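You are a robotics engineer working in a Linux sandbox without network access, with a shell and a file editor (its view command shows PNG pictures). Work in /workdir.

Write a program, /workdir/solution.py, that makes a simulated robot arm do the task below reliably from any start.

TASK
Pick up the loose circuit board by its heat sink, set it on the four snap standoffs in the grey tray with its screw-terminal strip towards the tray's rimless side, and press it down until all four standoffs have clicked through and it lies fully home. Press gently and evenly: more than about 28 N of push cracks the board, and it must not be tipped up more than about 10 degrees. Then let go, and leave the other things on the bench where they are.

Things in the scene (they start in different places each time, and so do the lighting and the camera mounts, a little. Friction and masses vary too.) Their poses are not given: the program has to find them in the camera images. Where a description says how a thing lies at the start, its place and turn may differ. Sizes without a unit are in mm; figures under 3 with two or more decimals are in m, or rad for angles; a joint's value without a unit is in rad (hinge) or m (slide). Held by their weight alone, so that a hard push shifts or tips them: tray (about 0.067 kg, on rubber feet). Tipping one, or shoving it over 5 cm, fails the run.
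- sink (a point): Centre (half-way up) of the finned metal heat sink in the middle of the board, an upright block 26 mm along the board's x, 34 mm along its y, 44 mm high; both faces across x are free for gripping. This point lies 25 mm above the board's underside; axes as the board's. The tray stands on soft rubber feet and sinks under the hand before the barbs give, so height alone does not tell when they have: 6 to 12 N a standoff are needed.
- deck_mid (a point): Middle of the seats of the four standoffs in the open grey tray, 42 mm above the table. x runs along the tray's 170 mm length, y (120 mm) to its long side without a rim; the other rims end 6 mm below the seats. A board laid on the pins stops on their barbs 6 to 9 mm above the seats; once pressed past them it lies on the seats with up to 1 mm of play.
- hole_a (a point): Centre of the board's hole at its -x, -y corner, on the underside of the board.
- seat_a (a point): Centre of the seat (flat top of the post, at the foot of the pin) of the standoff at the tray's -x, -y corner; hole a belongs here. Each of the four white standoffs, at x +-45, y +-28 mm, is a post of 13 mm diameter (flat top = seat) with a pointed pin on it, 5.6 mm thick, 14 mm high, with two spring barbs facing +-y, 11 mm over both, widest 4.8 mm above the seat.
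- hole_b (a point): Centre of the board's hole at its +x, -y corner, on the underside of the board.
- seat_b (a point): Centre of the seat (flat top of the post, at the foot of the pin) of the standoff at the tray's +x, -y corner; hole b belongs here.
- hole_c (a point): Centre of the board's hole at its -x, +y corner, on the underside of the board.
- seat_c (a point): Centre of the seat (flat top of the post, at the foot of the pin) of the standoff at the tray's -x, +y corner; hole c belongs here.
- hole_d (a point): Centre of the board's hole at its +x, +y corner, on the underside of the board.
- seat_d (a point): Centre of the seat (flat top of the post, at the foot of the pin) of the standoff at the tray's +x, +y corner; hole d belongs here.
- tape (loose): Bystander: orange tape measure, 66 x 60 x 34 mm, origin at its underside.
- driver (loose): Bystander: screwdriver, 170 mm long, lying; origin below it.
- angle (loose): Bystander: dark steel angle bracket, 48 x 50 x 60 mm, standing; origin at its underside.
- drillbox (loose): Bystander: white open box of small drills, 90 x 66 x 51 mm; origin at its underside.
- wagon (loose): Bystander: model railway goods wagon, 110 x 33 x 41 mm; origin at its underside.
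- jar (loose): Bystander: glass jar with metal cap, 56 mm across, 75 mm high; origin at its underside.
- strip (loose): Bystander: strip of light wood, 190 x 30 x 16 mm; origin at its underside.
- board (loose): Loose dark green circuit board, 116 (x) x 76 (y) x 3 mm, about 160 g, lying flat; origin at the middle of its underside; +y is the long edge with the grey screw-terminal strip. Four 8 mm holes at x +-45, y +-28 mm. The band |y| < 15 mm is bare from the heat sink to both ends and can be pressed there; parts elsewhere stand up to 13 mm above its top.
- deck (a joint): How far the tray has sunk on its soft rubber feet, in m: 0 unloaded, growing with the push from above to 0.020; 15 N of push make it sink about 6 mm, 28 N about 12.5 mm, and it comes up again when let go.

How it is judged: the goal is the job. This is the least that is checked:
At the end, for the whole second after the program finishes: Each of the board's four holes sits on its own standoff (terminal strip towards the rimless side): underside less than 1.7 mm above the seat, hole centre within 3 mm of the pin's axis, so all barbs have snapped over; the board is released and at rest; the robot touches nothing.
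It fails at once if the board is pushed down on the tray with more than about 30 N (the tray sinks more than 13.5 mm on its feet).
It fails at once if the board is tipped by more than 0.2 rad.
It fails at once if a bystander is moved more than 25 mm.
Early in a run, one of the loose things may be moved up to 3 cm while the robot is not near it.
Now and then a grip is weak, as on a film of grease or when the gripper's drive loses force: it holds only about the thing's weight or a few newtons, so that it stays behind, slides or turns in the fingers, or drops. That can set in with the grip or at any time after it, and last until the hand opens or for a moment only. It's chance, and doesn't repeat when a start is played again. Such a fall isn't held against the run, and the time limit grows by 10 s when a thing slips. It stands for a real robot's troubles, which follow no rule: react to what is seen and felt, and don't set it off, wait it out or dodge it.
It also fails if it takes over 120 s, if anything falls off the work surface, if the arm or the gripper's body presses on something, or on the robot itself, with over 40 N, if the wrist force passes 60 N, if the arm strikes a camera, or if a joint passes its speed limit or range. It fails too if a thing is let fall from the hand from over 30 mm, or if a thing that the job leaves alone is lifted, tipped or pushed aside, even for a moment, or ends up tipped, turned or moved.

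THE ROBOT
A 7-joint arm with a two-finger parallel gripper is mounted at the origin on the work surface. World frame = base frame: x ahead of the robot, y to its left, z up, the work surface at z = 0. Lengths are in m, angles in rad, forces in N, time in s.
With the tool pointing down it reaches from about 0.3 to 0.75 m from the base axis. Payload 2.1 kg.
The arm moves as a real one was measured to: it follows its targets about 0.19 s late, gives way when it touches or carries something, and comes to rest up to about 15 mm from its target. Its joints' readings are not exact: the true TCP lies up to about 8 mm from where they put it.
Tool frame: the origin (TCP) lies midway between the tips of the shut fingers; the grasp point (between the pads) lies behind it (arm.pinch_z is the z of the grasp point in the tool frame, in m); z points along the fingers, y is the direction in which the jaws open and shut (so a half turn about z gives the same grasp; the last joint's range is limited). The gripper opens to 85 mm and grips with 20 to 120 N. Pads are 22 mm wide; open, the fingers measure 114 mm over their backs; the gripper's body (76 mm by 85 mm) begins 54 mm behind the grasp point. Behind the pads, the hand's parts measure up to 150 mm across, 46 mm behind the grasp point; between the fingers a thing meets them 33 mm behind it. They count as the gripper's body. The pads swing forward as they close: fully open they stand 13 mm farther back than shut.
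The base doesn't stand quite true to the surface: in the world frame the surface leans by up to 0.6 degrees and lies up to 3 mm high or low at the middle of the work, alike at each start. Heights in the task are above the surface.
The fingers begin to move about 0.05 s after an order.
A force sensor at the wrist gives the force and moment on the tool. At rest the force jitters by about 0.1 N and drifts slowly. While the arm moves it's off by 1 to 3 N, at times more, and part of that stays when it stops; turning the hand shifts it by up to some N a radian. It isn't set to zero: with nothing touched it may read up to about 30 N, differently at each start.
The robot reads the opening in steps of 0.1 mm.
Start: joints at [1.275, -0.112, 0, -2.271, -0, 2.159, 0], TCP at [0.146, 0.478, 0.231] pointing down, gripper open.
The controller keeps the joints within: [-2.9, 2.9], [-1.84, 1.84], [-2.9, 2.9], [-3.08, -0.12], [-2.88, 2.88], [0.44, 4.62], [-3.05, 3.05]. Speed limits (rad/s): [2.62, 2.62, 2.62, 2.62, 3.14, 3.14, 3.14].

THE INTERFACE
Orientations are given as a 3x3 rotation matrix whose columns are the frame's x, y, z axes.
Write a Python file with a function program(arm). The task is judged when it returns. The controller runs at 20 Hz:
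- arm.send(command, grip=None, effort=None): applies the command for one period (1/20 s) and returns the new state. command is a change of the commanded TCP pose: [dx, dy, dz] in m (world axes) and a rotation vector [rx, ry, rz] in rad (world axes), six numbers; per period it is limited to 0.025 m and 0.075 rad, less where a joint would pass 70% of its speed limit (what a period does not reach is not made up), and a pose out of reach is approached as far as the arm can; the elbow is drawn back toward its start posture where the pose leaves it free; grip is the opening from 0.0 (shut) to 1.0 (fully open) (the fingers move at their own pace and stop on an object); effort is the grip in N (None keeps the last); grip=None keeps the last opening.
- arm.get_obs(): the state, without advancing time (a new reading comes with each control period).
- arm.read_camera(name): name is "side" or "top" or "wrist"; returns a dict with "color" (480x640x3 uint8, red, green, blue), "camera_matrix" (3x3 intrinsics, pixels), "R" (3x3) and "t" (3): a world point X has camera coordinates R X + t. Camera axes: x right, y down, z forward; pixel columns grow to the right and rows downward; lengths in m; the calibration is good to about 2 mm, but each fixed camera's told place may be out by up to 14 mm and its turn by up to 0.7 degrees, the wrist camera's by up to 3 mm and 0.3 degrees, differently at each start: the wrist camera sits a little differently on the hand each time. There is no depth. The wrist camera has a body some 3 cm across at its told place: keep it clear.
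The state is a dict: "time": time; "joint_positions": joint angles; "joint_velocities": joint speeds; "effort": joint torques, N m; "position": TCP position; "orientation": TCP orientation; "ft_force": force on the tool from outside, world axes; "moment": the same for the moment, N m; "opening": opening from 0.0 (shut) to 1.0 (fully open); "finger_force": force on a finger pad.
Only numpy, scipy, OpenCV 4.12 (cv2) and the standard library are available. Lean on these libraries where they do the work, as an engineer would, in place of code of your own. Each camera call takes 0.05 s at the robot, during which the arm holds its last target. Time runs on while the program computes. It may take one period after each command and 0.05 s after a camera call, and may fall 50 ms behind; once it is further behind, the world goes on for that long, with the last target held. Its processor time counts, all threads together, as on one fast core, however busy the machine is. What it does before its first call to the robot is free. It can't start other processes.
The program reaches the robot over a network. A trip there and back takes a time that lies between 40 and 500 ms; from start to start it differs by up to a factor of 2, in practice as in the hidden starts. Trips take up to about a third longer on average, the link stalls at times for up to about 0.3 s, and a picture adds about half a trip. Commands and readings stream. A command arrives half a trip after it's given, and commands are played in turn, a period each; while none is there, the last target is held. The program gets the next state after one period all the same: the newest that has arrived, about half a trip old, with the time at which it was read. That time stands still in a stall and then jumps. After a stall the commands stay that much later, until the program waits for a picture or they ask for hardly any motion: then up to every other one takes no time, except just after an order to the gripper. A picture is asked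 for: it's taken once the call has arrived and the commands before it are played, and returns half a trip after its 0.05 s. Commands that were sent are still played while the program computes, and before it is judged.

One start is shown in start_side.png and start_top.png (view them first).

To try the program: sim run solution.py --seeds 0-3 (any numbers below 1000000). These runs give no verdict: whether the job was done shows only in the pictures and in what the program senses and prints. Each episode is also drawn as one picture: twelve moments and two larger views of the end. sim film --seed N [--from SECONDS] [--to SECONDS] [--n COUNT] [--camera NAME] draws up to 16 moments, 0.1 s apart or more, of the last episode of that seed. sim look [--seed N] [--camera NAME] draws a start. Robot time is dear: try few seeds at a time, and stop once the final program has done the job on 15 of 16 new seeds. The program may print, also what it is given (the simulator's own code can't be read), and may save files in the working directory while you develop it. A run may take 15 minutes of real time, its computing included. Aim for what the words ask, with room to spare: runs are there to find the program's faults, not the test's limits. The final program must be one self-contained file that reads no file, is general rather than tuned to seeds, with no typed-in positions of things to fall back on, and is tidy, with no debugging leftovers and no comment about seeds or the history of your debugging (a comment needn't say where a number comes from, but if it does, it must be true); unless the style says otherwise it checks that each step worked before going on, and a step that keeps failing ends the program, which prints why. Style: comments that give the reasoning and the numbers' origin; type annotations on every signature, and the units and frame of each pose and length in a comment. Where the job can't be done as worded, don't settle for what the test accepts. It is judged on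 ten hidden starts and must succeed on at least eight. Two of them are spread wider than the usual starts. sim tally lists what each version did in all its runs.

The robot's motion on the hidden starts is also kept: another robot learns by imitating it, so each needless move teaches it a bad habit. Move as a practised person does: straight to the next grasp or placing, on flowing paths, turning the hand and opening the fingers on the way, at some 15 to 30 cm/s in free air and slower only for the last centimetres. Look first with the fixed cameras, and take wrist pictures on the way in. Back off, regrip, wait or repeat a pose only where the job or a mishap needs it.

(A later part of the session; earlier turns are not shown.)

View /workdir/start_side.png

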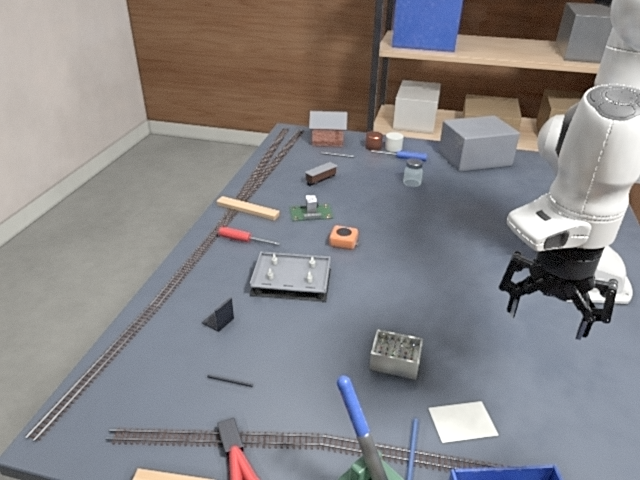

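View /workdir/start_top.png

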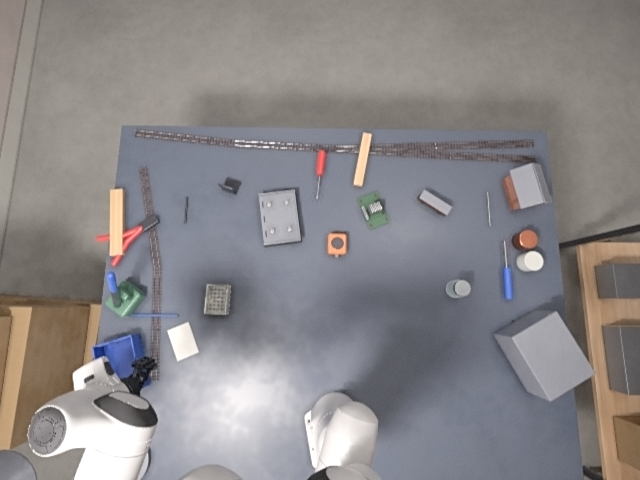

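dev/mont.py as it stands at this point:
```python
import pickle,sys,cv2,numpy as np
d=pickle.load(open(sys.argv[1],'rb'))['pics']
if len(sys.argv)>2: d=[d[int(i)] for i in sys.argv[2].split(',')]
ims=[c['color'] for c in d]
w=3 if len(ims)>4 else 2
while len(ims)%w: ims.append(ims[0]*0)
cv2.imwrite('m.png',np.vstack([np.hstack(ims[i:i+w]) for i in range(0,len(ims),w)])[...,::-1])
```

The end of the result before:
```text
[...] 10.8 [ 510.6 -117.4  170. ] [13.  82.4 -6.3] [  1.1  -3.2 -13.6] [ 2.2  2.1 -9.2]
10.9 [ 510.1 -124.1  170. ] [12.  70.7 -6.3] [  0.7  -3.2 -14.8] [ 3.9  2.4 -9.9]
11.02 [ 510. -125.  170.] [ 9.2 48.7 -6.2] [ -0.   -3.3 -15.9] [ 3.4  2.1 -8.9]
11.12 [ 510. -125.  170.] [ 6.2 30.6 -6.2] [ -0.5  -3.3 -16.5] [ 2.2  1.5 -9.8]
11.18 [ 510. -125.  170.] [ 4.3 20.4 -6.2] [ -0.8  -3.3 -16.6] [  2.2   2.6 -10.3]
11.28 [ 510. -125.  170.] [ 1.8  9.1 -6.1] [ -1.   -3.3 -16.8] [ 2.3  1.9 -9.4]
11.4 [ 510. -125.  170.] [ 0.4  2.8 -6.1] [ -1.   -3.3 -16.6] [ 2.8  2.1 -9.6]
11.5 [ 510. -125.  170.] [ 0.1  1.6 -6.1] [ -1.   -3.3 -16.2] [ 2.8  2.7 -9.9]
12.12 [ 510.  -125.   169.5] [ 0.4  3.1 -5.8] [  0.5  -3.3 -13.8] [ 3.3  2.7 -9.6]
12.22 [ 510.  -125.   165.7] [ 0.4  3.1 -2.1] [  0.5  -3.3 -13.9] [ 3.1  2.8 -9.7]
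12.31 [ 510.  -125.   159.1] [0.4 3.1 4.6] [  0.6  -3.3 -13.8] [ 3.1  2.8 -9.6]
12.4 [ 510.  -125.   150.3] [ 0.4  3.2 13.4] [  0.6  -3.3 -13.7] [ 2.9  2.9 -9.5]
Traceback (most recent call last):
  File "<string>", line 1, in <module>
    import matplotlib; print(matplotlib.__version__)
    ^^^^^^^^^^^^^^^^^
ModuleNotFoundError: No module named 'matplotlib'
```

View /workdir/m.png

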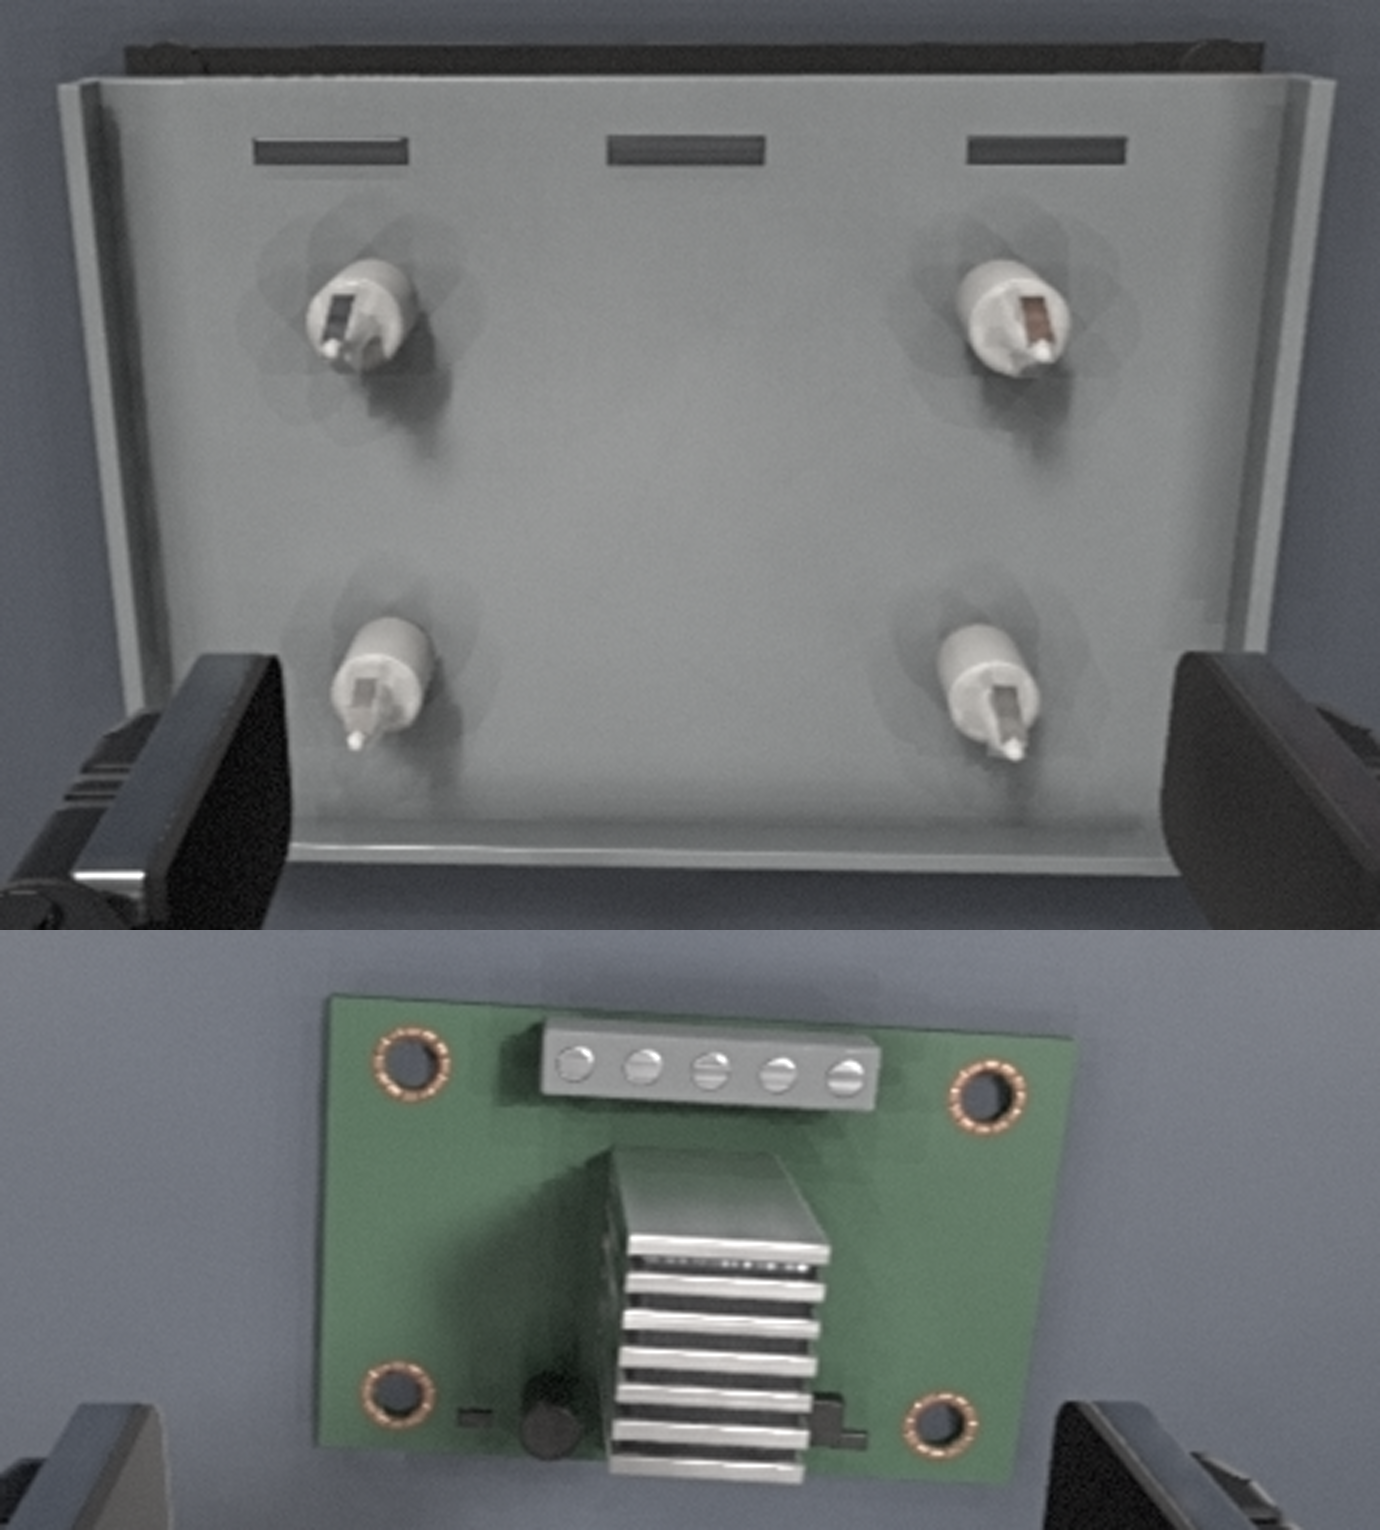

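```bash
cd /workdir; cat > dev/geo.py <<'E'
import pickle,cv2,numpy as np
np.set_printoptions(precision=4,suppress=True,linewidth=200)
d=pickle.load(open('data/p1.pkl','rb'));P=d['pics']
def bp(c,uv,z):
    C=-c['R'].T@c['t'];r=c['R'].T@np.linalg.solve(c['camera_matrix'],[*uv,1]);return C+r*(z-C[2])/r[2]
f=lambda x,y:((x+.5)/3-.5+120,(y+.5)/3-.5+120)
for p in [(352,325),(1020,330),(378,695),(996,703)]: print('seat',bp(P[6],f(*p),.042))
for p in [(60,85),(1336,80),(290,862),(1170,876)]: print('rim',bp(P[6],f(*p),.036))
g=lambda x,y:((x+.5)/3-.5+160,(y-930+.5)/3-.5+180)
for p in [(412,1064),(987,1097),(398,1394),(940,1425),(331,997),(1077,1040),(318,1443),(1010,1481)]: print('b',bp(P[3],g(*p),.003))
def ortho(c,z,cx,cy,res=.00025,w=760,h=600):
    A=np.array([[res,0,cx-w/2*res],[0,-res,cy+h/2*res],[0,0,1]])
    H=c['camera_matrix']@np.c_[c['R'][:,:2],c['R'][:,2]*z+c['t']]@A
    return cv2.warpPerspective(c['color'],H,(w,h),flags=cv2.WARP_INVERSE_MAP|cv2.INTER_CUBIC)
ims=[ortho(P[i],.036,.505,-.122) for i in (5,6,7,8)]
cv2.imwrite('m.png',np.vstack([np.hstack(ims[:2]),np.hstack(ims[2:])])[...,::-1])
DH=[(0,.333,0),(0,0,-np.pi/2),(0,.316,np.pi/2),(.0825,0,np.pi/2),(-.0825,.384,-np.pi/2),(0,0,np.pi/2),(.088,0,np.pi/2)]
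def fk(q):
    T=np.eye(4)
    for (a,dd,al),t in zip(DH,q):
        ca,sa,c,s=np.cos(al),np.sin(al),np.cos(t),np.sin(t)
        T=T@np.array([[c,-s,0,a],[s*ca,c*ca,-sa,-sa*dd],[s*sa,c*sa,ca,ca*dd],[0,0,0,1]])
    return T
for l in d['log'][::40]:
    T=fk(l['joint_positions']);print(l['joint_positions'],T[:3,:3].T@(l['position']-T[:3,3]),(T[:3,:3].T@l['orientation'])[0],l['effort'])
for c in P[:9]:
    o=c['obs'];R=o['orientation'];print((R.T@c['R'].T)[:,2], R.T@(-c['R'].T@c['t']-o['position']))
E
python3 dev/geo.py
```

View /workdir/m.png

```text
seat [ 0.4564 -0.104   0.042 ]
seat [ 0.549  -0.0985  0.042 ]
seat [ 0.4607 -0.1616  0.042 ]
seat [ 0.5534 -0.1562  0.042 ]
rim [ 0.4147 -0.0742  0.036 ]
rim [ 0.5882 -0.0625  0.036 ]
rim [ 0.4457 -0.1963  0.036 ]
rim [ 0.5868 -0.1882  0.036 ]
b [0.4983 0.1576 0.003 ]
b [0.5079 0.2484 0.003 ]
b [0.5556 0.1513 0.003 ]
b [0.5652 0.2427 0.003 ]
b [0.487  0.1456 0.003 ]
b [0.4993 0.2621 0.003 ]
b [0.5643 0.1369 0.003 ]
b [0.5763 0.2549 0.003 ]
[ 1.275  -0.1121  0.     -2.2731 -0.      2.1589  0.    ] [-0.     -0.      0.2804] [ 1.  0. -0.] [  0.1382 -26.8609   0.0702  23.1333   0.6653   2.4551   0.0541]
[ 0.8719 -0.1245 -0.2479 -2.3895 -0.0261  2.2595  0.2341] [-0.     -0.      0.2804] [ 1. -0. -0.] [  0.233  -24.4638   0.6475  23.7931   0.5428   3.1881   0.2786]
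[ 0.5504  0.1098 -0.2109 -2.1772  0.0229  2.2758  0.373 ] [-0.     -0.      0.2804] [ 1. -0. -0.] [ -0.478  -32.2898   0.3289  22.5248   1.0549   3.0134   0.3344]
[ 0.4187  0.2291 -0.1389 -2.2222  0.0316  2.4471  0.5957] [-0.     -0.      0.2804] [ 1. -0. -0.] [ -0.6231 -37.7708  -1.763   19.9781   0.94     1.83     0.2973]
[ 0.1886  0.0511 -0.1927 -2.2682  0.0207  2.3217  1.4801] [-0.     -0.      0.2804] [ 1. -0. -0.] [ -1.833  -32.7999  -0.608   21.7067  -0.0941   1.8348  -0.1212]
[-0.0693  0.0782 -0.1664 -2.2793  0.0152  2.344   1.2674] [-0.      0.      0.2804] [ 1. -0. -0.] [ -0.665  -30.6428   0.4165  20.7399   0.6284   3.2114  -0.333 ]
[-0.1988  0.1139 -0.0369 -2.2907  0.0151  2.4111  0.4895] [-0.     -0.      0.2804] [ 1. -0. -0.] [ -0.7384 -34.3135   0.6174  21.9057  -0.1043   1.7627  -0.2371]
[-0.2356  0.0521 -0.0013 -2.2688  0.013   2.3305 -0.7985] [ 0.     -0.      0.2804] [ 1. -0.  0.] [ -0.7107 -33.0314   0.7673  22.8401   0.0162   1.7933  -0.3485]
[ 0.2875 -0.0081  0.9577] [-0.0806  0.0064 -0.1448]
[ 0.2887 -0.0005  0.9574] [-0.0751  0.0083 -0.1432]
[ 0.2897 -0.0028  0.9571] [-0.0756  0.0086 -0.1532]
[0.2888 0.0001 0.9574] [-0.0751  0.0082 -0.1432]
[ 0.2884 -0.0015  0.9575] [-0.0752  0.0082 -0.1432]
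[ 0.2887 -0.0014  0.9574] [-0.0753  0.0082 -0.1432]
[ 0.2892 -0.0011  0.9573] [-0.0751  0.0082 -0.1431]
[ 0.2882 -0.0012  0.9576] [-0.0751  0.0082 -0.1432]
[ 0.2882 -0.0012  0.9576] [-0.0751  0.0082 -0.1432]
```

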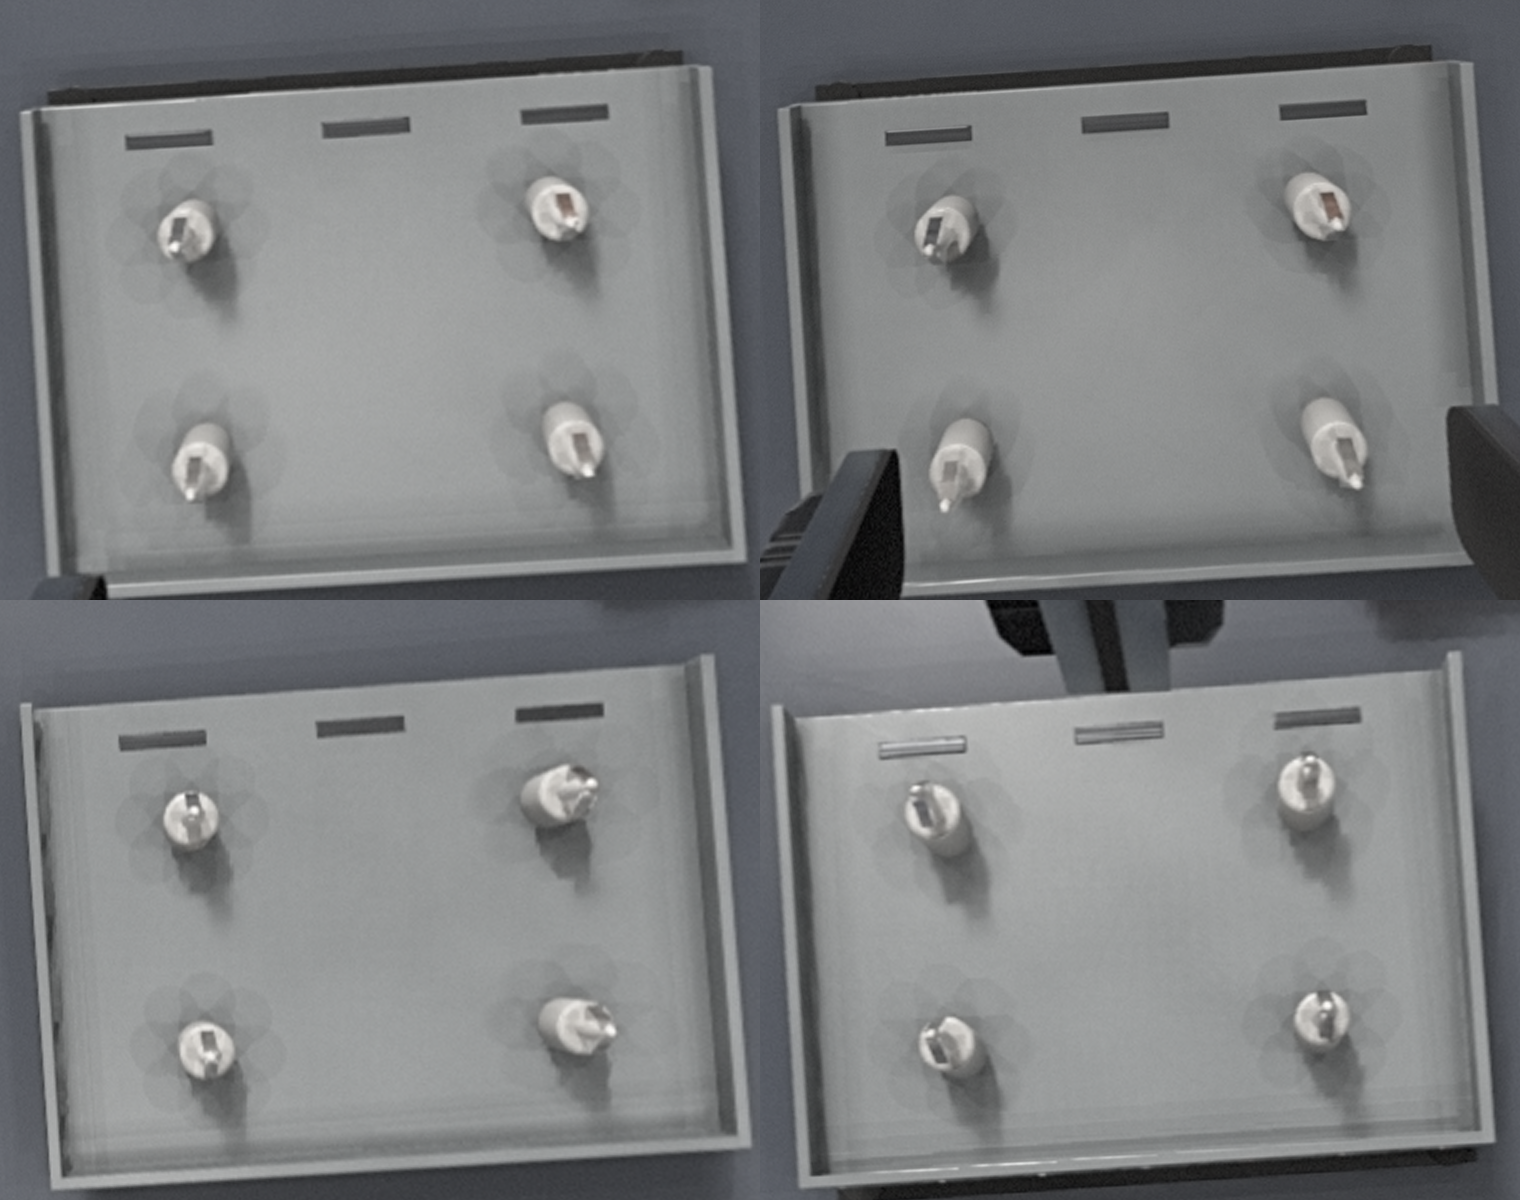

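```bash
cd /workdir; cat dev/common.txt > dev/p2.py; cat >> dev/p2.py <<'E'
def servo(a,p,R,T,k=.05):
    for i in range(int(T*20)):
        a.step(a.p+k*(np.array(p)-a.o['position']),Rot.from_rotvec(k*Rot.from_matrix(R@a.o['orientation'].T).as_rotvec()).as_matrix()@a.R)
def program(arm):
    a=A(arm)
    R=down(-.105);p=np.array([.530,.2,.08])
    a.go(p,R,2.5,.65); a.wait(.5)
    for ax in range(6):
        for s,T in((1,1),(-1,1.6),(0,1)):
            v=np.zeros(6);v[ax]=s*(.015 if ax<3 else .06)
            a.go(p+v[:3],Rot.from_rotvec(v[3:]).as_matrix()@R,T)
    servo(a,p,R,2); a.pic()
    a.go(a.p+[0,0,-.06],a.R,1);a.wait(.5);servo(a,p-[0,0,.06],R,2);a.pic()
    a.wait(1,0.,100);a.pic()
    a.go(a.p+[0,0,.13],a.R,1);a.wait(.5);a.pic()
    R=down(-1.51);p=np.array([.505,-.128,.15])
    a.go(p,R,2);a.wait(.5);a.pic()
    a.go(p-[0,0,.04],R,.8);a.wait(.5);a.pic()
    a.go(p-[0,0,.06],R,.6);a.wait(.5);servo(a,p-[0,0,.06],R,2);a.pic()
    a.go(p,R,.6);R=down(1.63);a.go(p,down(0),1.6);a.go(p,R,1.6);a.wait(.5);a.pic()
    a.go(p-[0,0,.055],R,.8);a.wait(.5);a.pic()
    a.save('p2.pkl')
E
sim run dev/p2.py --seeds 0; python3 dev/mont.py data/p2.pkl
```

View /workdir/m.png

```text
seed 0: ran (51.59 s)
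  peaks (forces smoothed over 0.04 s; joint_speed as a share of its limit): {'wrist_N': 6.21, 'joint_speed': 0.47}
  printed:
    0 27.2333 [0.5312 0.2023 0.0828] [-0.0012 -0.0033 -0.0011] [-0.0166 -0.0204 -0.0053] [ 4.1229  4.2031 -9.7519] 0.6501405152224824
    1 31.35 [0.5339 0.2044 0.0176] [-0.001  -0.0037  0.002 ] [-0.0242  0.008   0.0025] [ 4.4418  3.9571 -9.1888] 0.6501405152224824
    2 32.8167 [0.5339 0.2044 0.0176] [-0.0007 -0.0035  0.0023] [-0.0231  0.0066  0.0021] [ 4.0975  4.1619 -6.7125] 0.2859953161592506
    3 34.9417 [0.5339 0.2044 0.1476] [ 0.0024 -0.0018 -0.0053] [-0.0145 -0.0138  0.0026] [  4.2226   4.2622 -10.7488] 0.2859953161592506
    4 37.9917 [ 0.505 -0.128  0.15 ] [-0.0045  0.0009 -0.008 ] [-0.0068  0.0128  0.0137] [  2.9654   2.9097 -11.0093] 0.2859953161592506
    5 39.85 [ 0.505 -0.128  0.11 ] [-0.0058  0.0003 -0.0033] [-0.0076  0.0261  0.0142] [  2.9981   3.0357 -10.7106] 0.2859953161592506
    6 43.4917 [ 0.5112 -0.1277  0.0941] [-0.0052 -0.0006 -0.0052] [-0.0109  0.0286  0.0184] [  2.9231   3.0013 -11.019 ] 0.2859953161592506
    7 48.3417 [ 0.505 -0.128  0.15 ] [ 0.0014  0.0034 -0.0061] [ 0.0089 -0.0056 -0.0212] [  2.6054   5.6328 -11.0479] 0.2859953161592506
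    8 50.125 [ 0.505 -0.128  0.095] [-0.0048  0.0055 -0.0042] [ 0.0179  0.0209 -0.0217] [  2.5599   5.5227 -10.8228] 0.2859953161592506
seed 0 drawn, picture: /workdir/pics/film_3_0.png
1 run
```

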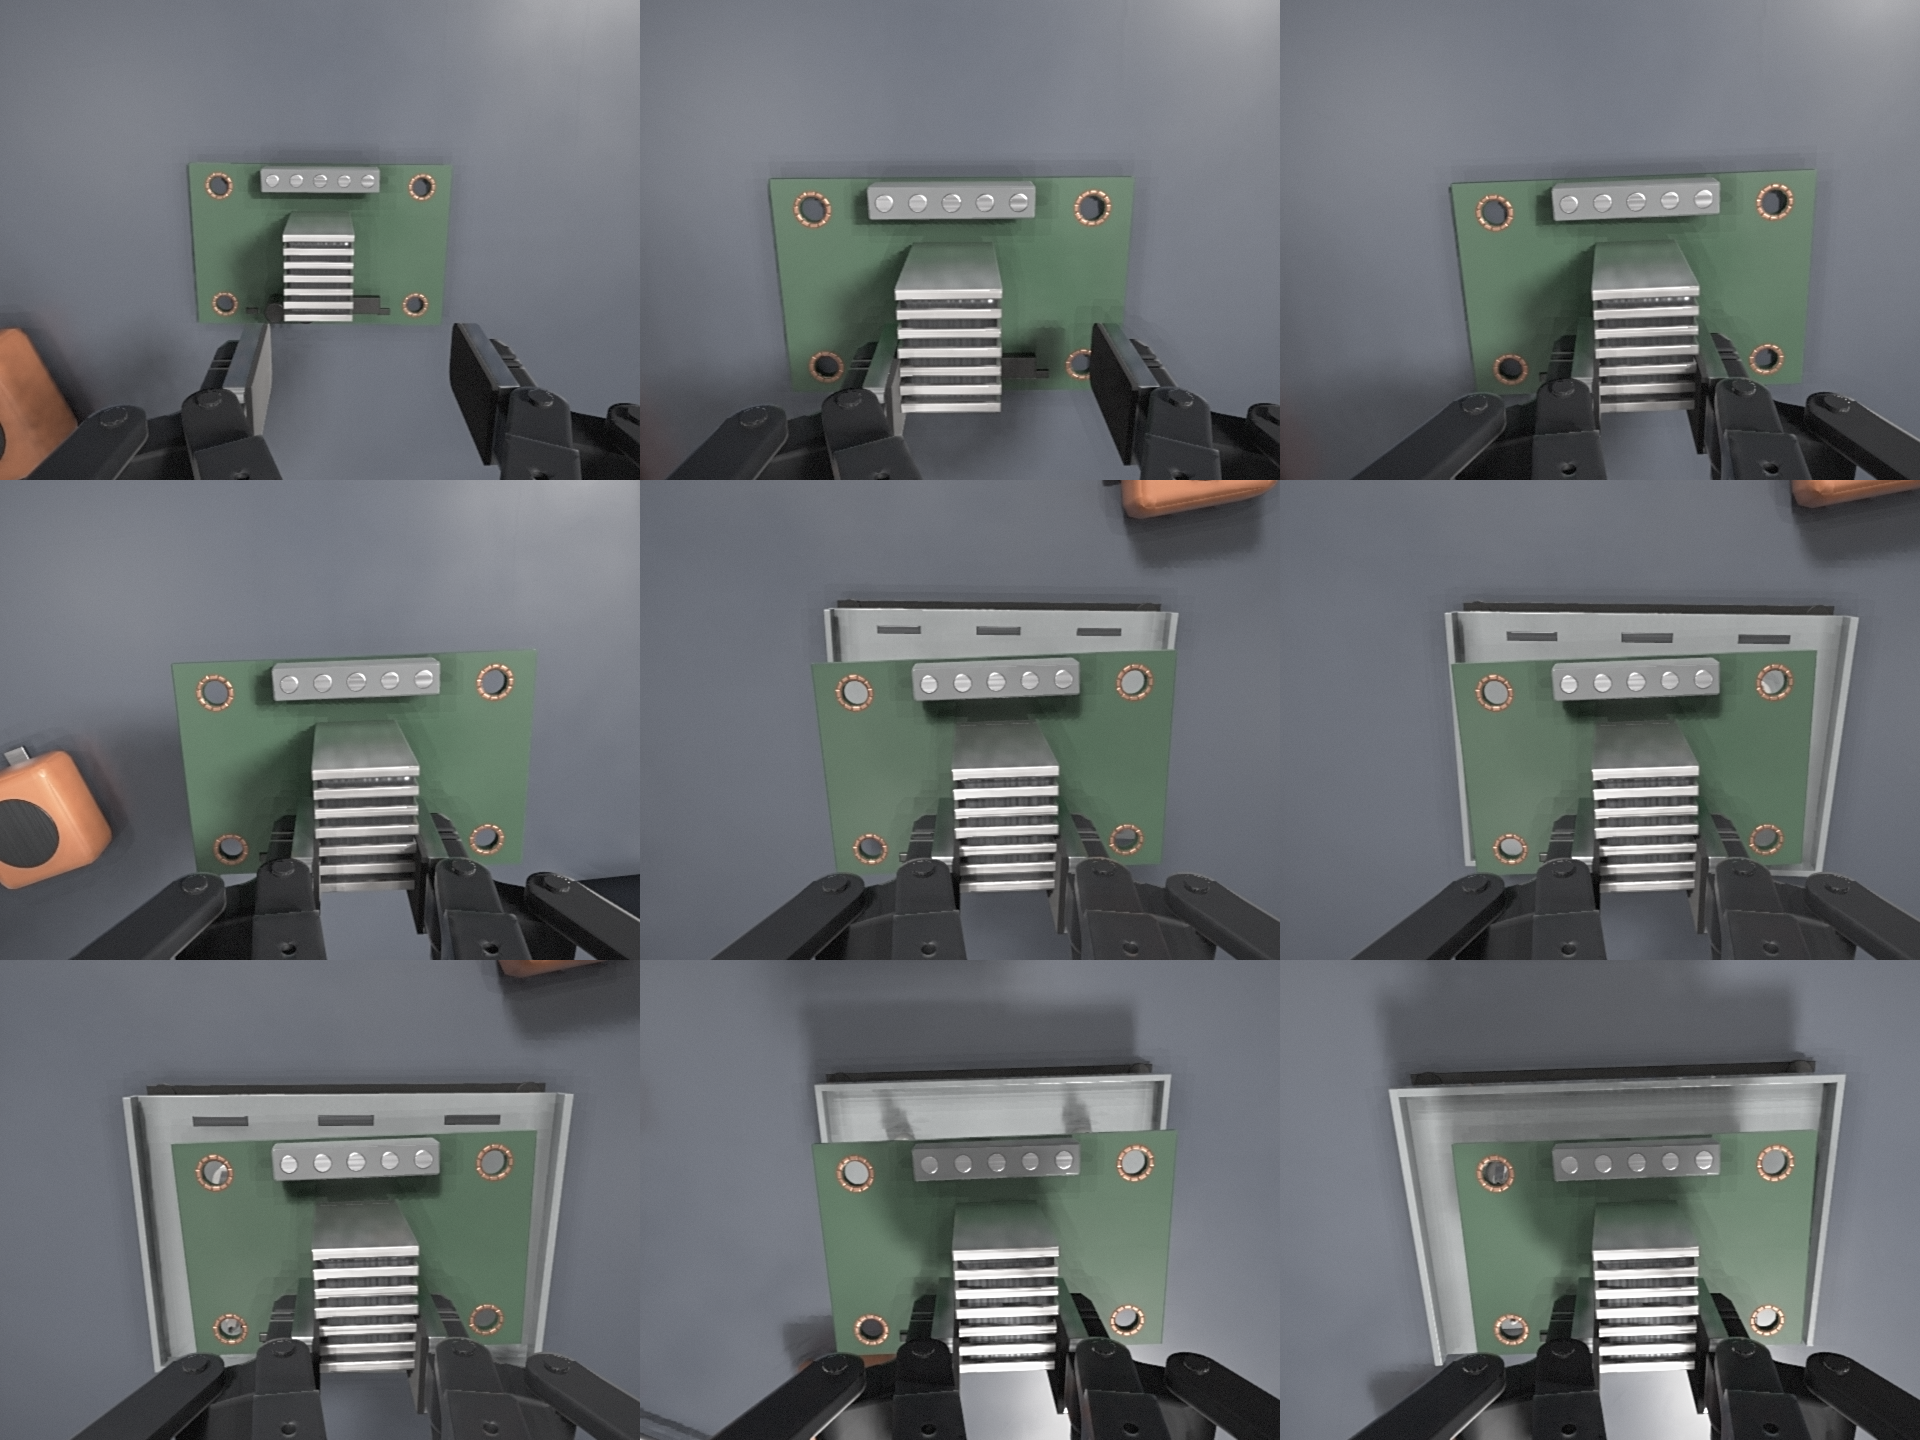

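```bash
cd /workdir; cat > dev/geo2.py <<'E'
import pickle,cv2,numpy as np
np.set_printoptions(precision=4,suppress=True,linewidth=200)
def bp(c,uv,z):
    C=-c['R'].T@c['t'];r=c['R'].T@np.linalg.solve(c['camera_matrix'],[*uv,1]);return C+r*(z-C[2])/r[2]
for f,ii in (('p1',(0,1,2,3)),('p2',(0,1,2))):
  P=pickle.load(open(f'data/{f}.pkl','rb'))['pics']
  for i in ii:
    c=P[i];im=c['color'].astype(int);m=((im[...,0]-im[...,2]>25)&(im[...,0]>im[...,1])).astype(np.uint8)
    m=cv2.morphologyEx(m,cv2.MORPH_CLOSE,np.ones((5,5)))
    n,l,st,ce=cv2.connectedComponentsWithStats(m)
    q=[bp(c,(s[0]+s[2]/2-.5,s[1]+s[3]/2-.5),.003)[:2] for s in st[1:] if 14<s[2]<50 and 14<s[3]<50]
    print(f,i,np.mean(q,0),np.array(q).ravel(),c['camera_matrix'][0],c['camera_matrix'][1,2])
E
python3 dev/geo2.py
cat > dev/kin.py <<'E'
import numpy as np
DH=[(0,.333,0),(0,0,-np.pi/2),(0,.316,np.pi/2),(.0825,0,np.pi/2),(-.0825,.384,-np.pi/2),(0,0,np.pi/2),(.088,0,np.pi/2)]
def fk(q):
    T=np.eye(4);Z=[];O=[]
    for (a,dd,al),t in zip(DH,q):
        ca,sa,c,s=np.cos(al),np.sin(al),np.cos(t),np.sin(t)
        T=T@np.array([[c,-s,0,a],[s*ca,c*ca,-sa,-sa*dd],[s*sa,c*sa,ca,ca*dd],[0,0,0,1]]);Z.append(T[:3,2]);O.append(T[:3,3])
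    p=T[:3,3]+.2804*T[:3,2];Z=np.array(Z);O=np.array(O)
    return p,T[:3,:3],np.r_[np.cross(Z,p-O).T,Z.T]
E
cat > dev/id.py <<'E'
import pickle,numpy as np,sys
sys.path.insert(0,'dev');from kin import *
from scipy.spatial.transform import Rotation as Rot
np.set_printoptions(precision=1,suppress=True,linewidth=220)
L=pickle.load(open('data/p2.pkl','rb'))['log']
q0=L[59]['joint_positions'];t0=L[59]['effort'];p0,R0,J=fk(q0);Jp=np.linalg.pinv(J)
for i in range(56,540,4):
    l=L[i];m=L[i-7]
    c=np.r_[m['cp']-p0,Rot.from_matrix(m['cR']@R0.T).as_rotvec()]
    print('%.2f'%l['time'],np.round(Jp@c*1e3).astype(int),np.round((l['joint_positions']-q0)*1e3).astype(int),l['effort']-t0)
E
python3 dev/id.py
```

```text
p1 0 [0.5228 0.1857] [0.4893 0.1434 0.4992 0.2341 0.5464 0.137  0.5562 0.2283] [495.9241   0.     329.925 ] 245.42404515113964
p1 1 [0.5228 0.1855] [0.4896 0.1431 0.4991 0.2339 0.5465 0.1369 0.5561 0.2281] [495.9241   0.     329.925 ] 245.42404515113964
p1 2 [0.5319 0.1999] [0.4983 0.1571 0.5082 0.2484 0.5558 0.1512 0.5654 0.2427] [495.9241   0.     329.925 ] 245.42404515113964
p1 3 [0.5318 0.1999] [0.4982 0.1574 0.508  0.2486 0.5557 0.1511 0.5654 0.2427] [495.9241   0.     329.925 ] 245.42404515113964
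p2 0 [0.5214 0.1867] [0.488  0.1443 0.4975 0.2353 0.5452 0.1378 0.5548 0.2293] [495.9241   0.     329.925 ] 245.42404515113964
p2 1 [0.5212 0.1876] [0.4967 0.2368 0.488  0.145  0.5544 0.23   0.5458 0.1386] [495.9241   0.     329.925 ] 245.42404515113964
p2 2 [0.5223 0.2031] [0.4962 0.251  0.4904 0.1589 0.5541 0.2477 0.5485 0.1548] [495.9241   0.     329.925 ] 245.42404515113964
2.72 [-4 13  8 17 26  8  5] [ 14 -14  -7 -14   0   0  -9] [ 0.6  0.2  0.5 -0.1  0.2  0.  -0. ]
2.88 [-4 13  8 17 26  8  5] [0 0 0 0 0 0 0] [0. 0. 0. 0. 0. 0. 0.]
3.12 [-4 13  8 17 26  8  5] [-18   1  23   4   0   0  10] [-0.8  0.  -0.6 -0.  -0.5  0.   0. ]
3.29 [-5 14  8 19 26  8  4] [-33   1  38   5   0   0  12] [-0.7 -0.2 -0.3  0.1 -0.9  0.1 -0. ]
3.47 [-7 21  8 28 28  4  1] [-49   1  53   6   0   0  14] [-0.7 -0.2 -0.1  0.2 -1.2  0.  -0. ]
3.67 [-11  31   9  43  31  -1  -3] [-67   2  70  10   0   0  14] [-0.6  0.1  0.1  0.1 -1.5 -0.1  0. ]
3.90 [-15  41   9  58  34  -7  -8] [-87   8  86  22  -2   0  14] [-0.6 -0.2  0.2  0.2 -1.5 -0.3  0. ]
4.09 [-17  47  10  68  36 -11 -11] [-103   17   99   35   -7    0   15] [-0.6 -0.8  0.3  0.2 -1.5 -0.5 -0. ]
4.31 [-17  47  10  68  36 -11 -11] [-118   25  113   46  -13    0   17] [-0.5 -1.3  0.5  0.2 -1.5 -0.6  0. ]
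4.50 [-15  42   9  60  35  -8  -8] [-130   27  124   49  -19    0   21] [-0.5 -1.4  0.6  0.1 -1.5 -0.5 -0. ]
4.64 [-12  32   9  45  32  -2  -4] [-136   27  132   49  -23    0   25] [-0.6 -1.6  0.6 -0.4 -1.5 -0.5 -0. ]
4.87 [-7 20  8 27 28  5  2] [-145   27  144   49  -30    0   33] [-0.6 -2.   0.7 -1.4 -1.5 -0.5  0. ]
5.12 [-2  7  8  7 24 12  8] [-152   27  155   42  -38    0   42] [-0.6 -3.4  0.8 -1.3 -1.5 -0.1  0. ]
5.28 [  3  -5   7 -11  20  19  13] [-156   24  162   33  -43    0   48] [-0.6 -3.7  0.9 -1.3 -1.5  0.1 -0. ]
5.51 [  7 -15   6 -26  17  24  18] [-161   12  171   16  -48    2   56] [-0.7 -2.9  1.  -1.4 -1.5  0.2  0. ]
5.69 [  9 -20   6 -34  15  27  21] [-165    2  178    1  -53    6   61] [-0.7 -2.4  1.1 -1.5 -1.5  0.2  0. ]
5.89 [  9 -20   6 -34  15  27  21] [-170   -6  185   -9  -56   10   65] [-0.7 -2.1  1.2 -1.5 -1.5  0.1  0. ]
6.08 [  6 -14   6 -24  17  24  17] [-176   -8  191  -12  -59   11   67] [-0.7 -2.1  1.2 -1.3 -1.5  0.2  0. ]
6.32 [ 2 -4  7 -9 20 18 13] [-184   -8  197  -12  -61   11   67] [-0.7 -1.9  1.4 -0.4 -1.5  0.1 -0. ]
6.50 [-1  6  7  6 23 13  8] [-191   -8  201  -11  -63   12   67] [-0.6 -1.5  1.4  0.  -1.5  0.1 -0.1]
6.72 [-4 12  8 16 25  9  5] [-199   -8  206   -4  -65   12   67] [-0.6 -0.6  1.5 -0.1 -1.5 -0.2 -0.1]
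6.91 [-4 14  8 18 26  8  6] [-204   -8  210    0  -67   12   67] [-0.6 -0.4  1.5 -0.1 -1.5 -0.3 -0.1]
7.08 [-1 16 10 21 26  7 10] [-208   -8  214    1  -68   12   67] [-0.5 -0.4  1.7  0.  -1.5 -0.3 -0. ]
7.32 [ 3 19 12 27 26  5 17] [-209   -8  220    3  -70   12   71] [-0.5 -0.2  1.7  0.1 -1.5 -0.3  0. ]
7.51 [ 8 23 15 32 26  2 24] [-209   -6  227    6  -73   12   80] [-0.4 -0.2  1.6  0.1 -1.5 -0.4  0. ]
7.72 [11 25 16 36 26  1 29] [-209   -2  234   12  -75   12   88] [-0.3 -0.5  1.6  0.1 -1.5 -0.5  0. ]
7.86 [11 25 16 36 26  1 29] [-209    1  237   15  -77   12   92] [-0.4 -0.6  1.6  0.1 -1.5 -0.5 -0. ]
8.12 [ 8 23 15 33 26  2 25] [-209    2  238   17  -78   12   94] [-0.8 -0.7  1.5  0.  -1.5 -0.5 -0. ]
8.31 [ 4 20 13 28 26  4 18] [-213    2  238   17  -79   12   94] [-0.8 -0.7  1.5 -0.3 -1.5 -0.5 -0.1]
8.49 [-1 16  9 21 26  7  9] [-219    2  238   17  -81   12   94] [-0.7 -0.8  1.6 -0.7 -1.5 -0.5 -0.3]
8.66 [-7 11  6 13 26 10  0] [-226    2  238   17  -82   12   94] [-0.7 -0.9  1.7 -1.1 -1.5 -0.5 -0.4]
8.93 [-13   7   3   6  25  12  -9] [-237    2  238   16  -85   12   94] [-0.6 -1.2  1.7 -1.4 -1.5 -0.5 -0.7]
9.12 [-17   3   1   1  25  14 -15] [-245    2  238   13  -85   12   87] [-0.6 -1.5  1.7 -1.3 -1.5 -0.4 -0.7]
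9.31 [-19   1  -1  -2  25  16 -19] [-252    2  238   11  -85   12   81] [-0.5 -1.7  1.8 -1.3 -1.5 -0.3 -0.7]
9.52 [-19   1  -1  -2  25  16 -19] [-256    2  239   10  -86   12   78] [-0.5 -1.8  1.9 -1.4 -1.5 -0.3 -0.6]
9.72 [-16   4   1   2  25  14 -15] [-258    2  241   10  -86   12   77] [-0.5 -1.8  2.  -1.2 -1.5 -0.3 -0.6]
9.89 [-12   7   3   7  25  12  -8] [-258    2  245   10  -87   12   77] [-0.4 -1.7  1.9 -1.  -1.5 -0.3 -0.4]
10.12 [-8 11  6 13 26 10 -1] [-258    2  251   10  -87   12   77] [-0.1 -1.6  1.9 -0.6 -1.5 -0.2 -0.2]
10.29 [-5 13  8 16 26  9  4] [-258    2  256   10  -87   12   77] [ 0.  -1.6  1.9 -0.3 -1.5 -0.2 -0.1]
10.52 [-4 13  8 17 25  7  5] [-258    2  260   10  -87   12   77] [ 0.  -1.7  1.8 -0.1 -1.5 -0.2 -0. ]
10.70 [-3  7  6 18 23  1  7] [-258    2  261   10  -88   12   77] [ 0.  -2.2  1.9  0.1 -1.5 -0.3 -0. ]
10.91 [-2 -2  4 19 19 -8  9] [-258    2  261   13  -88   12   77] [ 0.  -2.9  2.   0.1 -1.5 -0.6 -0. ]
11.12 [  0 -10   3  19  15 -17  12] [-258   -2  261   15  -88   12   77] [-0.  -2.9  2.   0.1 -1.5 -1.  -0. ]
11.31 [  0 -16   1  20  12 -23  14] [-258   -8  261   15  -89   12   77] [-0.1 -2.5  2.   0.  -1.5 -1.2  0. ]
11.51 [  0 -16   1  20  12 -23  14] [-258  -12  261   15  -89   10   77] [-0.1 -2.3  2.  -0.  -1.5 -1.2 -0. ]
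11.72 [  0 -11   2  20  14 -18  12] [-258  -13  261   15  -89    9   77] [-0.2 -1.9  2.  -0.3 -1.5 -1.2  0. ]
11.91 [-2 -3  4 19 18 -9 10] [-258  -13  262   15  -89    9   77] [-0.3 -0.8  2.  -0.9 -1.5 -1.1  0. ]
12.12 [-3  8  7 18 23  2  7] [-258  -12  262   15  -89    9   78] [-0.3 -0.   2.  -1.3 -1.5 -0.8  0. ]
12.31 [-5 19  9 16 28 14  3] [-258   -6  262   14  -89    9   78] [-0.4 -0.3  2.  -1.2 -1.5 -0.4  0. ]
12.43 [-7 30 11 15 33 25  0] [-258    0  262   14  -89    9   78] [-0.3 -0.5  2.  -1.1 -1.5 -0.1 -0. ]
12.72 [-8 38 13 14 37 34 -3] [-258   13  262   14  -90   12   78] [-0.4 -0.8  2.  -1.1 -1.5  0.2 -0. ]
12.90 [-9 43 14 14 39 40 -4] [-258   21  262   14  -90   19   78] [-0.4 -1.   2.  -1.2 -1.5  0.2 -0. ]
13.10 [-9 43 14 14 39 39 -4] [-258   26  262   14  -90   23   78] [-0.5 -1.3  2.  -1.2 -1.5  0.2  0. ]
13.32 [-8 37 13 15 37 33 -2] [-258   27  262   14  -90   24   79] [-0.5 -1.8  2.  -0.9 -1.5  0.1 -0. ]
13.51 [-7 28 11 15 33 24  0] [-258   27  262   14  -90   24   79] [-0.5 -2.8  2.  -0.3 -1.5  0.1  0. ]
13.72 [-5 20  9 16 29 15  3] [-258   26  262   16  -90   24   79] [-0.5 -3.5  2.  -0.2 -1.5 -0.2  0. ]
13.92 [-4 14  8 17 26  9  5] [-258   21  263   17  -90   24   79] [-0.5 -3.1  2.  -0.3 -1.5 -0.5  0. ]
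14.12 [-5 13  8 16 28  9  3] [-258   16  263   17  -90   24   79] [-0.6 -2.7  2.  -0.5 -1.5 -0.7  0. ]
14.28 [-13  11  13  13  42  14 -12] [-259   15  263   17  -90   24   79] [-0.8 -2.9  1.9 -0.5 -1.1 -0.5 -0.1]
14.51 [-24   7  19   7  64  22 -34] [-267   15  269   17  -90   24   79] [-0.8 -3.1  2.  -0.7 -0.3 -0.3 -0.4]
14.67 [-35   3  26   1  85  30 -56] [-277   14  275   17  -90   24   79] [-0.6 -3.1  2.1 -0.9  0.3 -0.  -0.7]
14.90 [-42   1  30  -3 100  35 -71] [-291   14  284   17  -72   24   62] [-0.6 -3.   2.3 -1.2  0.2  0.1 -0.6]
15.11 [-43   1  30  -3 100  35 -71] [-299   13  289   17  -58   24   48] [-0.4 -3.   2.4 -1.3  0.2  0.2 -0.6]
15.28 [-36   3  27   0  88  30 -59] [-300   13  290   17  -57   24   47] [-0.3 -3.   2.3 -1.2 -0.   0.1 -0.6]
15.52 [-25   7  20   6  67  23 -37] [-300   13  291   17  -57   24   47] [ 0.6 -2.9  2.3 -1.  -1.  -0.1 -0.3]
15.68 [-12  11  12  13  40  13 -10] [-300   13  292   17  -59   24   47] [ 1.2 -2.8  2.2 -0.8 -1.6 -0.3 -0. ]
15.91 [ 3 16  4 21 11  3 19] [-293   13  292   17  -85   24   68] [ 1.1 -2.6  1.3 -0.5 -1.5 -0.7  0. ]
16.09 [ 17  20  -5  28 -15  -6  47] [-284   13  292   17 -111   24   96] [ 0.8 -2.4  0.5 -0.2 -1.5 -1.1 -0. ]
16.30 [ 28  24 -11  34 -36 -14  68] [-273   13  288   17 -138   21  124] [ 0.8 -2.2  0.4  0.  -1.5 -1.3 -0. ]
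16.52 [ 34  26 -15  37 -49 -18  81] [-262   13  282   21 -159   12  145] [ 0.8 -1.9  0.4 -0.1 -1.5 -1.3 -0. ]
16.70 [ 34  26 -15  37 -48 -18  80] [-257   13  278   23 -167    7  154] [ 0.8 -1.8  0.3 -0.1 -1.5 -1.3 -0. ]
16.91 [ 26  23 -10  33 -34 -13  66] [-256   13  277   24 -168    6  155] [ 0.5 -1.9  0.4 -0.1 -1.1 -1.1 -0.1]
17.09 [ 15  20  -4  27 -12  -5  44] [-256   13  276   24 -168    6  155] [-0.2 -2.1  0.4 -0.3 -0.4 -0.8 -0.3]
17.32 [ 4 16  3 21  9  2 22] [-257   13  275   24 -166    6  155] [-0.8 -2.3  0.6 -0.6  0.3 -0.5 -0.7]
17.44 [-3 14  7 18 24  8  7] [-260   13  275   24 -158    6  150] [-0.8 -2.4  0.9 -0.7  0.3 -0.3 -0.7]
17.69 [-5 14  8 19 26  6  4] [-266   13  275   24 -141    6  132] [-0.4 -2.5  1.5 -0.8  0.2 -0.2 -0.7]
17.92 [ -9  20  10  30  32 -11  -1] [-267   13  275   24 -136    6  128] [-0.7 -2.3  1.4 -0.5  0.3 -0.6 -0.7]
18.10 [-14  28  13  47  40 -37  -9] [-268   13  275   24 -131    6  123] [-0.8 -1.9  1.5  0.   0.3 -1.2 -0.7]
18.27 [-20  36  16  65  48 -62 -18] [-270   13  275   27 -124   -3  116] [-0.6 -1.6  1.8  0.3  0.3 -1.3 -0.6]
18.50 [-24  41  17  76  53 -79 -23] [-273   13  275   39 -116  -30  107] [-0.5 -0.8  2.   0.   0.3 -1.3 -0.7]
18.68 [-24  41  17  77  53 -80 -23] [-275   15  275   48 -112  -43  103] [-0.6 -1.   2.1  0.1  0.3 -1.4 -0.6]
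18.90 [-21  37  16  67  49 -65 -18] [-275   18  275   51 -111  -46  102] [-0.5 -1.3  2.1  0.1  0.2 -1.1 -0.6]
19.12 [-15  29  13  50  41 -40 -10] [-275   18  275   51 -111  -46  102] [-0.2 -1.7  2.2 -0.5 -0.1 -0.4 -0.6]
19.26 [-8 19 10 28 31 -9 -1] [-275   18  276   51 -111  -46  102] [ 0.1 -2.   2.1 -0.9 -0.3  0.1 -0.5]
19.48 [-1  8  6  6 20 25 10] [-275   18  276   45 -111  -27  102] [ 0.6 -2.5  2.1 -1.5 -0.8  0.1 -0.4]
19.71 [  6  -2   3 -16  10  57  20] [-275   18  277   29 -111   11  102] [ 1.  -3.5  2.1 -1.3 -1.4  0.2 -0.2]
19.92 [ 12 -10   0 -33   3  82  28] [-273   14  277   10 -114   43  102] [ 0.9 -3.2  1.8 -1.4 -1.5  0.3  0. ]
20.12 [ 15 -15  -2 -42  -2  97  33] [-271    5  277   -6 -122   66  107] [ 0.9 -2.6  1.5 -1.5 -1.5  0.3 -0. ]
20.32 [ 15 -14  -2 -42  -2  96  33] [-269    0  277  -16 -126   78  111] [ 0.8 -2.3  1.4 -1.5 -1.5  0.3  0. ]
20.51 [ 11  -9   0 -31   3  79  27] [-269   -2  277  -18 -127   79  112] [ 0.7 -2.2  1.4 -1.4 -1.3  0.  -0.1]
20.68 [  6  -1   3 -13  12  53  19] [-269   -2  277  -18 -127   79  112] [ 0.4 -2.   1.4 -1.  -1.  -0.5 -0.1]
20.91 [ 0  7  6  4 20 28 11] [-269   -2  277  -18 -127   78  112] [-0.1 -1.7  1.4 -0.1 -0.6 -1.2 -0.2]
21.12 [-4 13  8 15 25 11  6] [-269   -2  277  -12 -127   58  112] [-0.4 -1.2  1.3 -0.1 -0.2 -1.2 -0.3]
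21.27 [-5 13  8 17 26  8  3] [-269   -2  277   -6 -127   47  112] [-0.6 -1.   1.3 -0.3 -0.1 -1.2 -0.3]
21.51 [-6 13 10 17 25  9 -7] [-269   -2  277   -2 -127   41  112] [-0.5 -1.   1.4 -0.1 -0.3 -1.2 -0.5]
21.72 [ -9  13  12  17  23   9 -23] [-269   -2  277   -2 -127   41  108] [-0.5 -1.   1.6 -0.2 -0.3 -1.2 -0.7]
21.92 [-11  13  15  17  22   9 -39] [-269   -2  277   -2 -127   41   94] [-0.6 -1.   1.7 -0.1 -0.4 -1.2 -0.6]
22.12 [-12  12  16  16  21   9 -50] [-269   -2  277   -2 -127   41   78] [-0.6 -1.   1.8 -0.2 -0.4 -1.2 -0.6]
22.15 [-12  12  16  16  21   9 -50] [-269   -2  277   -2 -127   41   76] [-0.6 -1.   1.8 -0.2 -0.4 -1.2 -0.7]
22.52 [-11  13  15  17  22   9 -41] [-269   -2  277   -2 -127   41   68] [-0.6 -1.   1.7 -0.1 -0.4 -1.2 -0.6]
22.66 [ -9  13  12  17  23   9 -25] [-269   -2  277   -2 -127   41   68] [-0.7 -1.   1.6 -0.2 -0.3 -1.2 -0.5]
22.92 [-6 13  9 17 25  8 -6] [-270   -2  277   -2 -127   41   68] [-0.6 -1.   1.3 -0.1 -0.  -1.2  0. ]
23.11 [-3 14  6 17 27  8 15] [-270   -2  277   -2 -127   41   80] [-0.5 -1.   1.1 -0.1  0.  -1.2  0. ]
23.32 [ 0 14  3 17 28  8 35] [-270   -2  277   -2 -127   41  102] [-0.4 -1.   1.  -0.1  0.1 -1.2  0. ]
23.50 [ 2 14  1 17 30  7 51] [-270   -2  277   -2 -127   41  121] [-0.3 -1.   0.9 -0.2  0.1 -1.2 -0. ]
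23.72 [ 4 14  0 18 30  7 60] [-270   -2  277   -2 -127   41  140] [-0.2 -1.   0.8 -0.1  0.2 -1.2  0. ]
23.91 [ 4 14  0 18 30  7 60] [-270   -2  277   -2 -127   41  151] [-0.3 -1.   0.7 -0.1  0.2 -1.2  0. ]
24.06 [ 2 14  1 17 29  8 49] [-270   -2  277   -2 -127   41  155] [-0.3 -0.9  0.8 -0.1  0.2 -1.2  0. ]
24.31 [ 0 14  4 17 28  8 33] [-270   -2  277   -2 -127   41  155] [-0.2 -1.   1.2 -0.2 -0.  -1.2 -0.4]
24.50 [-3 14  6 17 27  8 17] [-270   -2  277   -2 -127   41  154] [-0.1 -1.   1.4 -0.1 -0.2 -1.2 -0.6]
24.70 [-4 13  8 17 26  8  6] [-270   -2  277   -2 -127   41  146] [-0.2 -1.   1.6 -0.1 -0.3 -1.2 -0.6]
24.91 [-6 14  9 19 27  6  0] [-270   -2  277   -2 -127   41  132] [-0.2 -1.   1.6 -0.2 -0.3 -1.2 -0.6]
25.09 [-8 14 11 22 29  0 -9] [-270   -2  277   -2 -127   40  125] [-0.3 -1.   1.7 -0.  -0.3 -1.2 -0.6]
25.27 [-10  15  12  26  31  -6 -16] [-270   -2  277   -1 -127   37  117] [-0.5 -1.   1.7 -0.  -0.1 -1.2 -0.7]
25.52 [-12  15  13  30  33 -11 -21] [-270   -2  277    3 -127   30  109] [-0.7 -0.9  1.7 -0.1  0.  -1.2 -0.6]
25.68 [-14  16  14  33  36 -16 -25] [-270   -2  277    6 -127   26  105] [-0.7 -0.9  1.8  0.   0.1 -1.2 -0.7]
25.78 [-16  17  15  36  39 -20 -28] [-271   -2  277    7 -127   23  103] [-0.7 -0.9  1.8  0.   0.2 -1.2 -0.7]
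26.12 [-17  17  16  38  42 -23 -29] [-272   -2  277   12 -125   15   97] [-0.6 -0.8  2.   0.1  0.3 -1.2 -0.7]
26.31 [-19  18  17  40  45 -25 -30] [-273   -2  277   14 -122   12   95] [-0.6 -0.8  2.   0.1  0.3 -1.3 -0.6]
27.24 [-20  19  18  41  49 -26 -30] [-274   -2  277   16 -110    8   93] [-0.7 -0.6  2.1  0.1  0.3 -1.2 -0.6]
27.48 [-20  19  18  42  52 -26 -30] [-274   -2  277   16 -110    8   93] [-0.6 -0.6  2.1  0.1  0.3 -1.2 -0.6]
```

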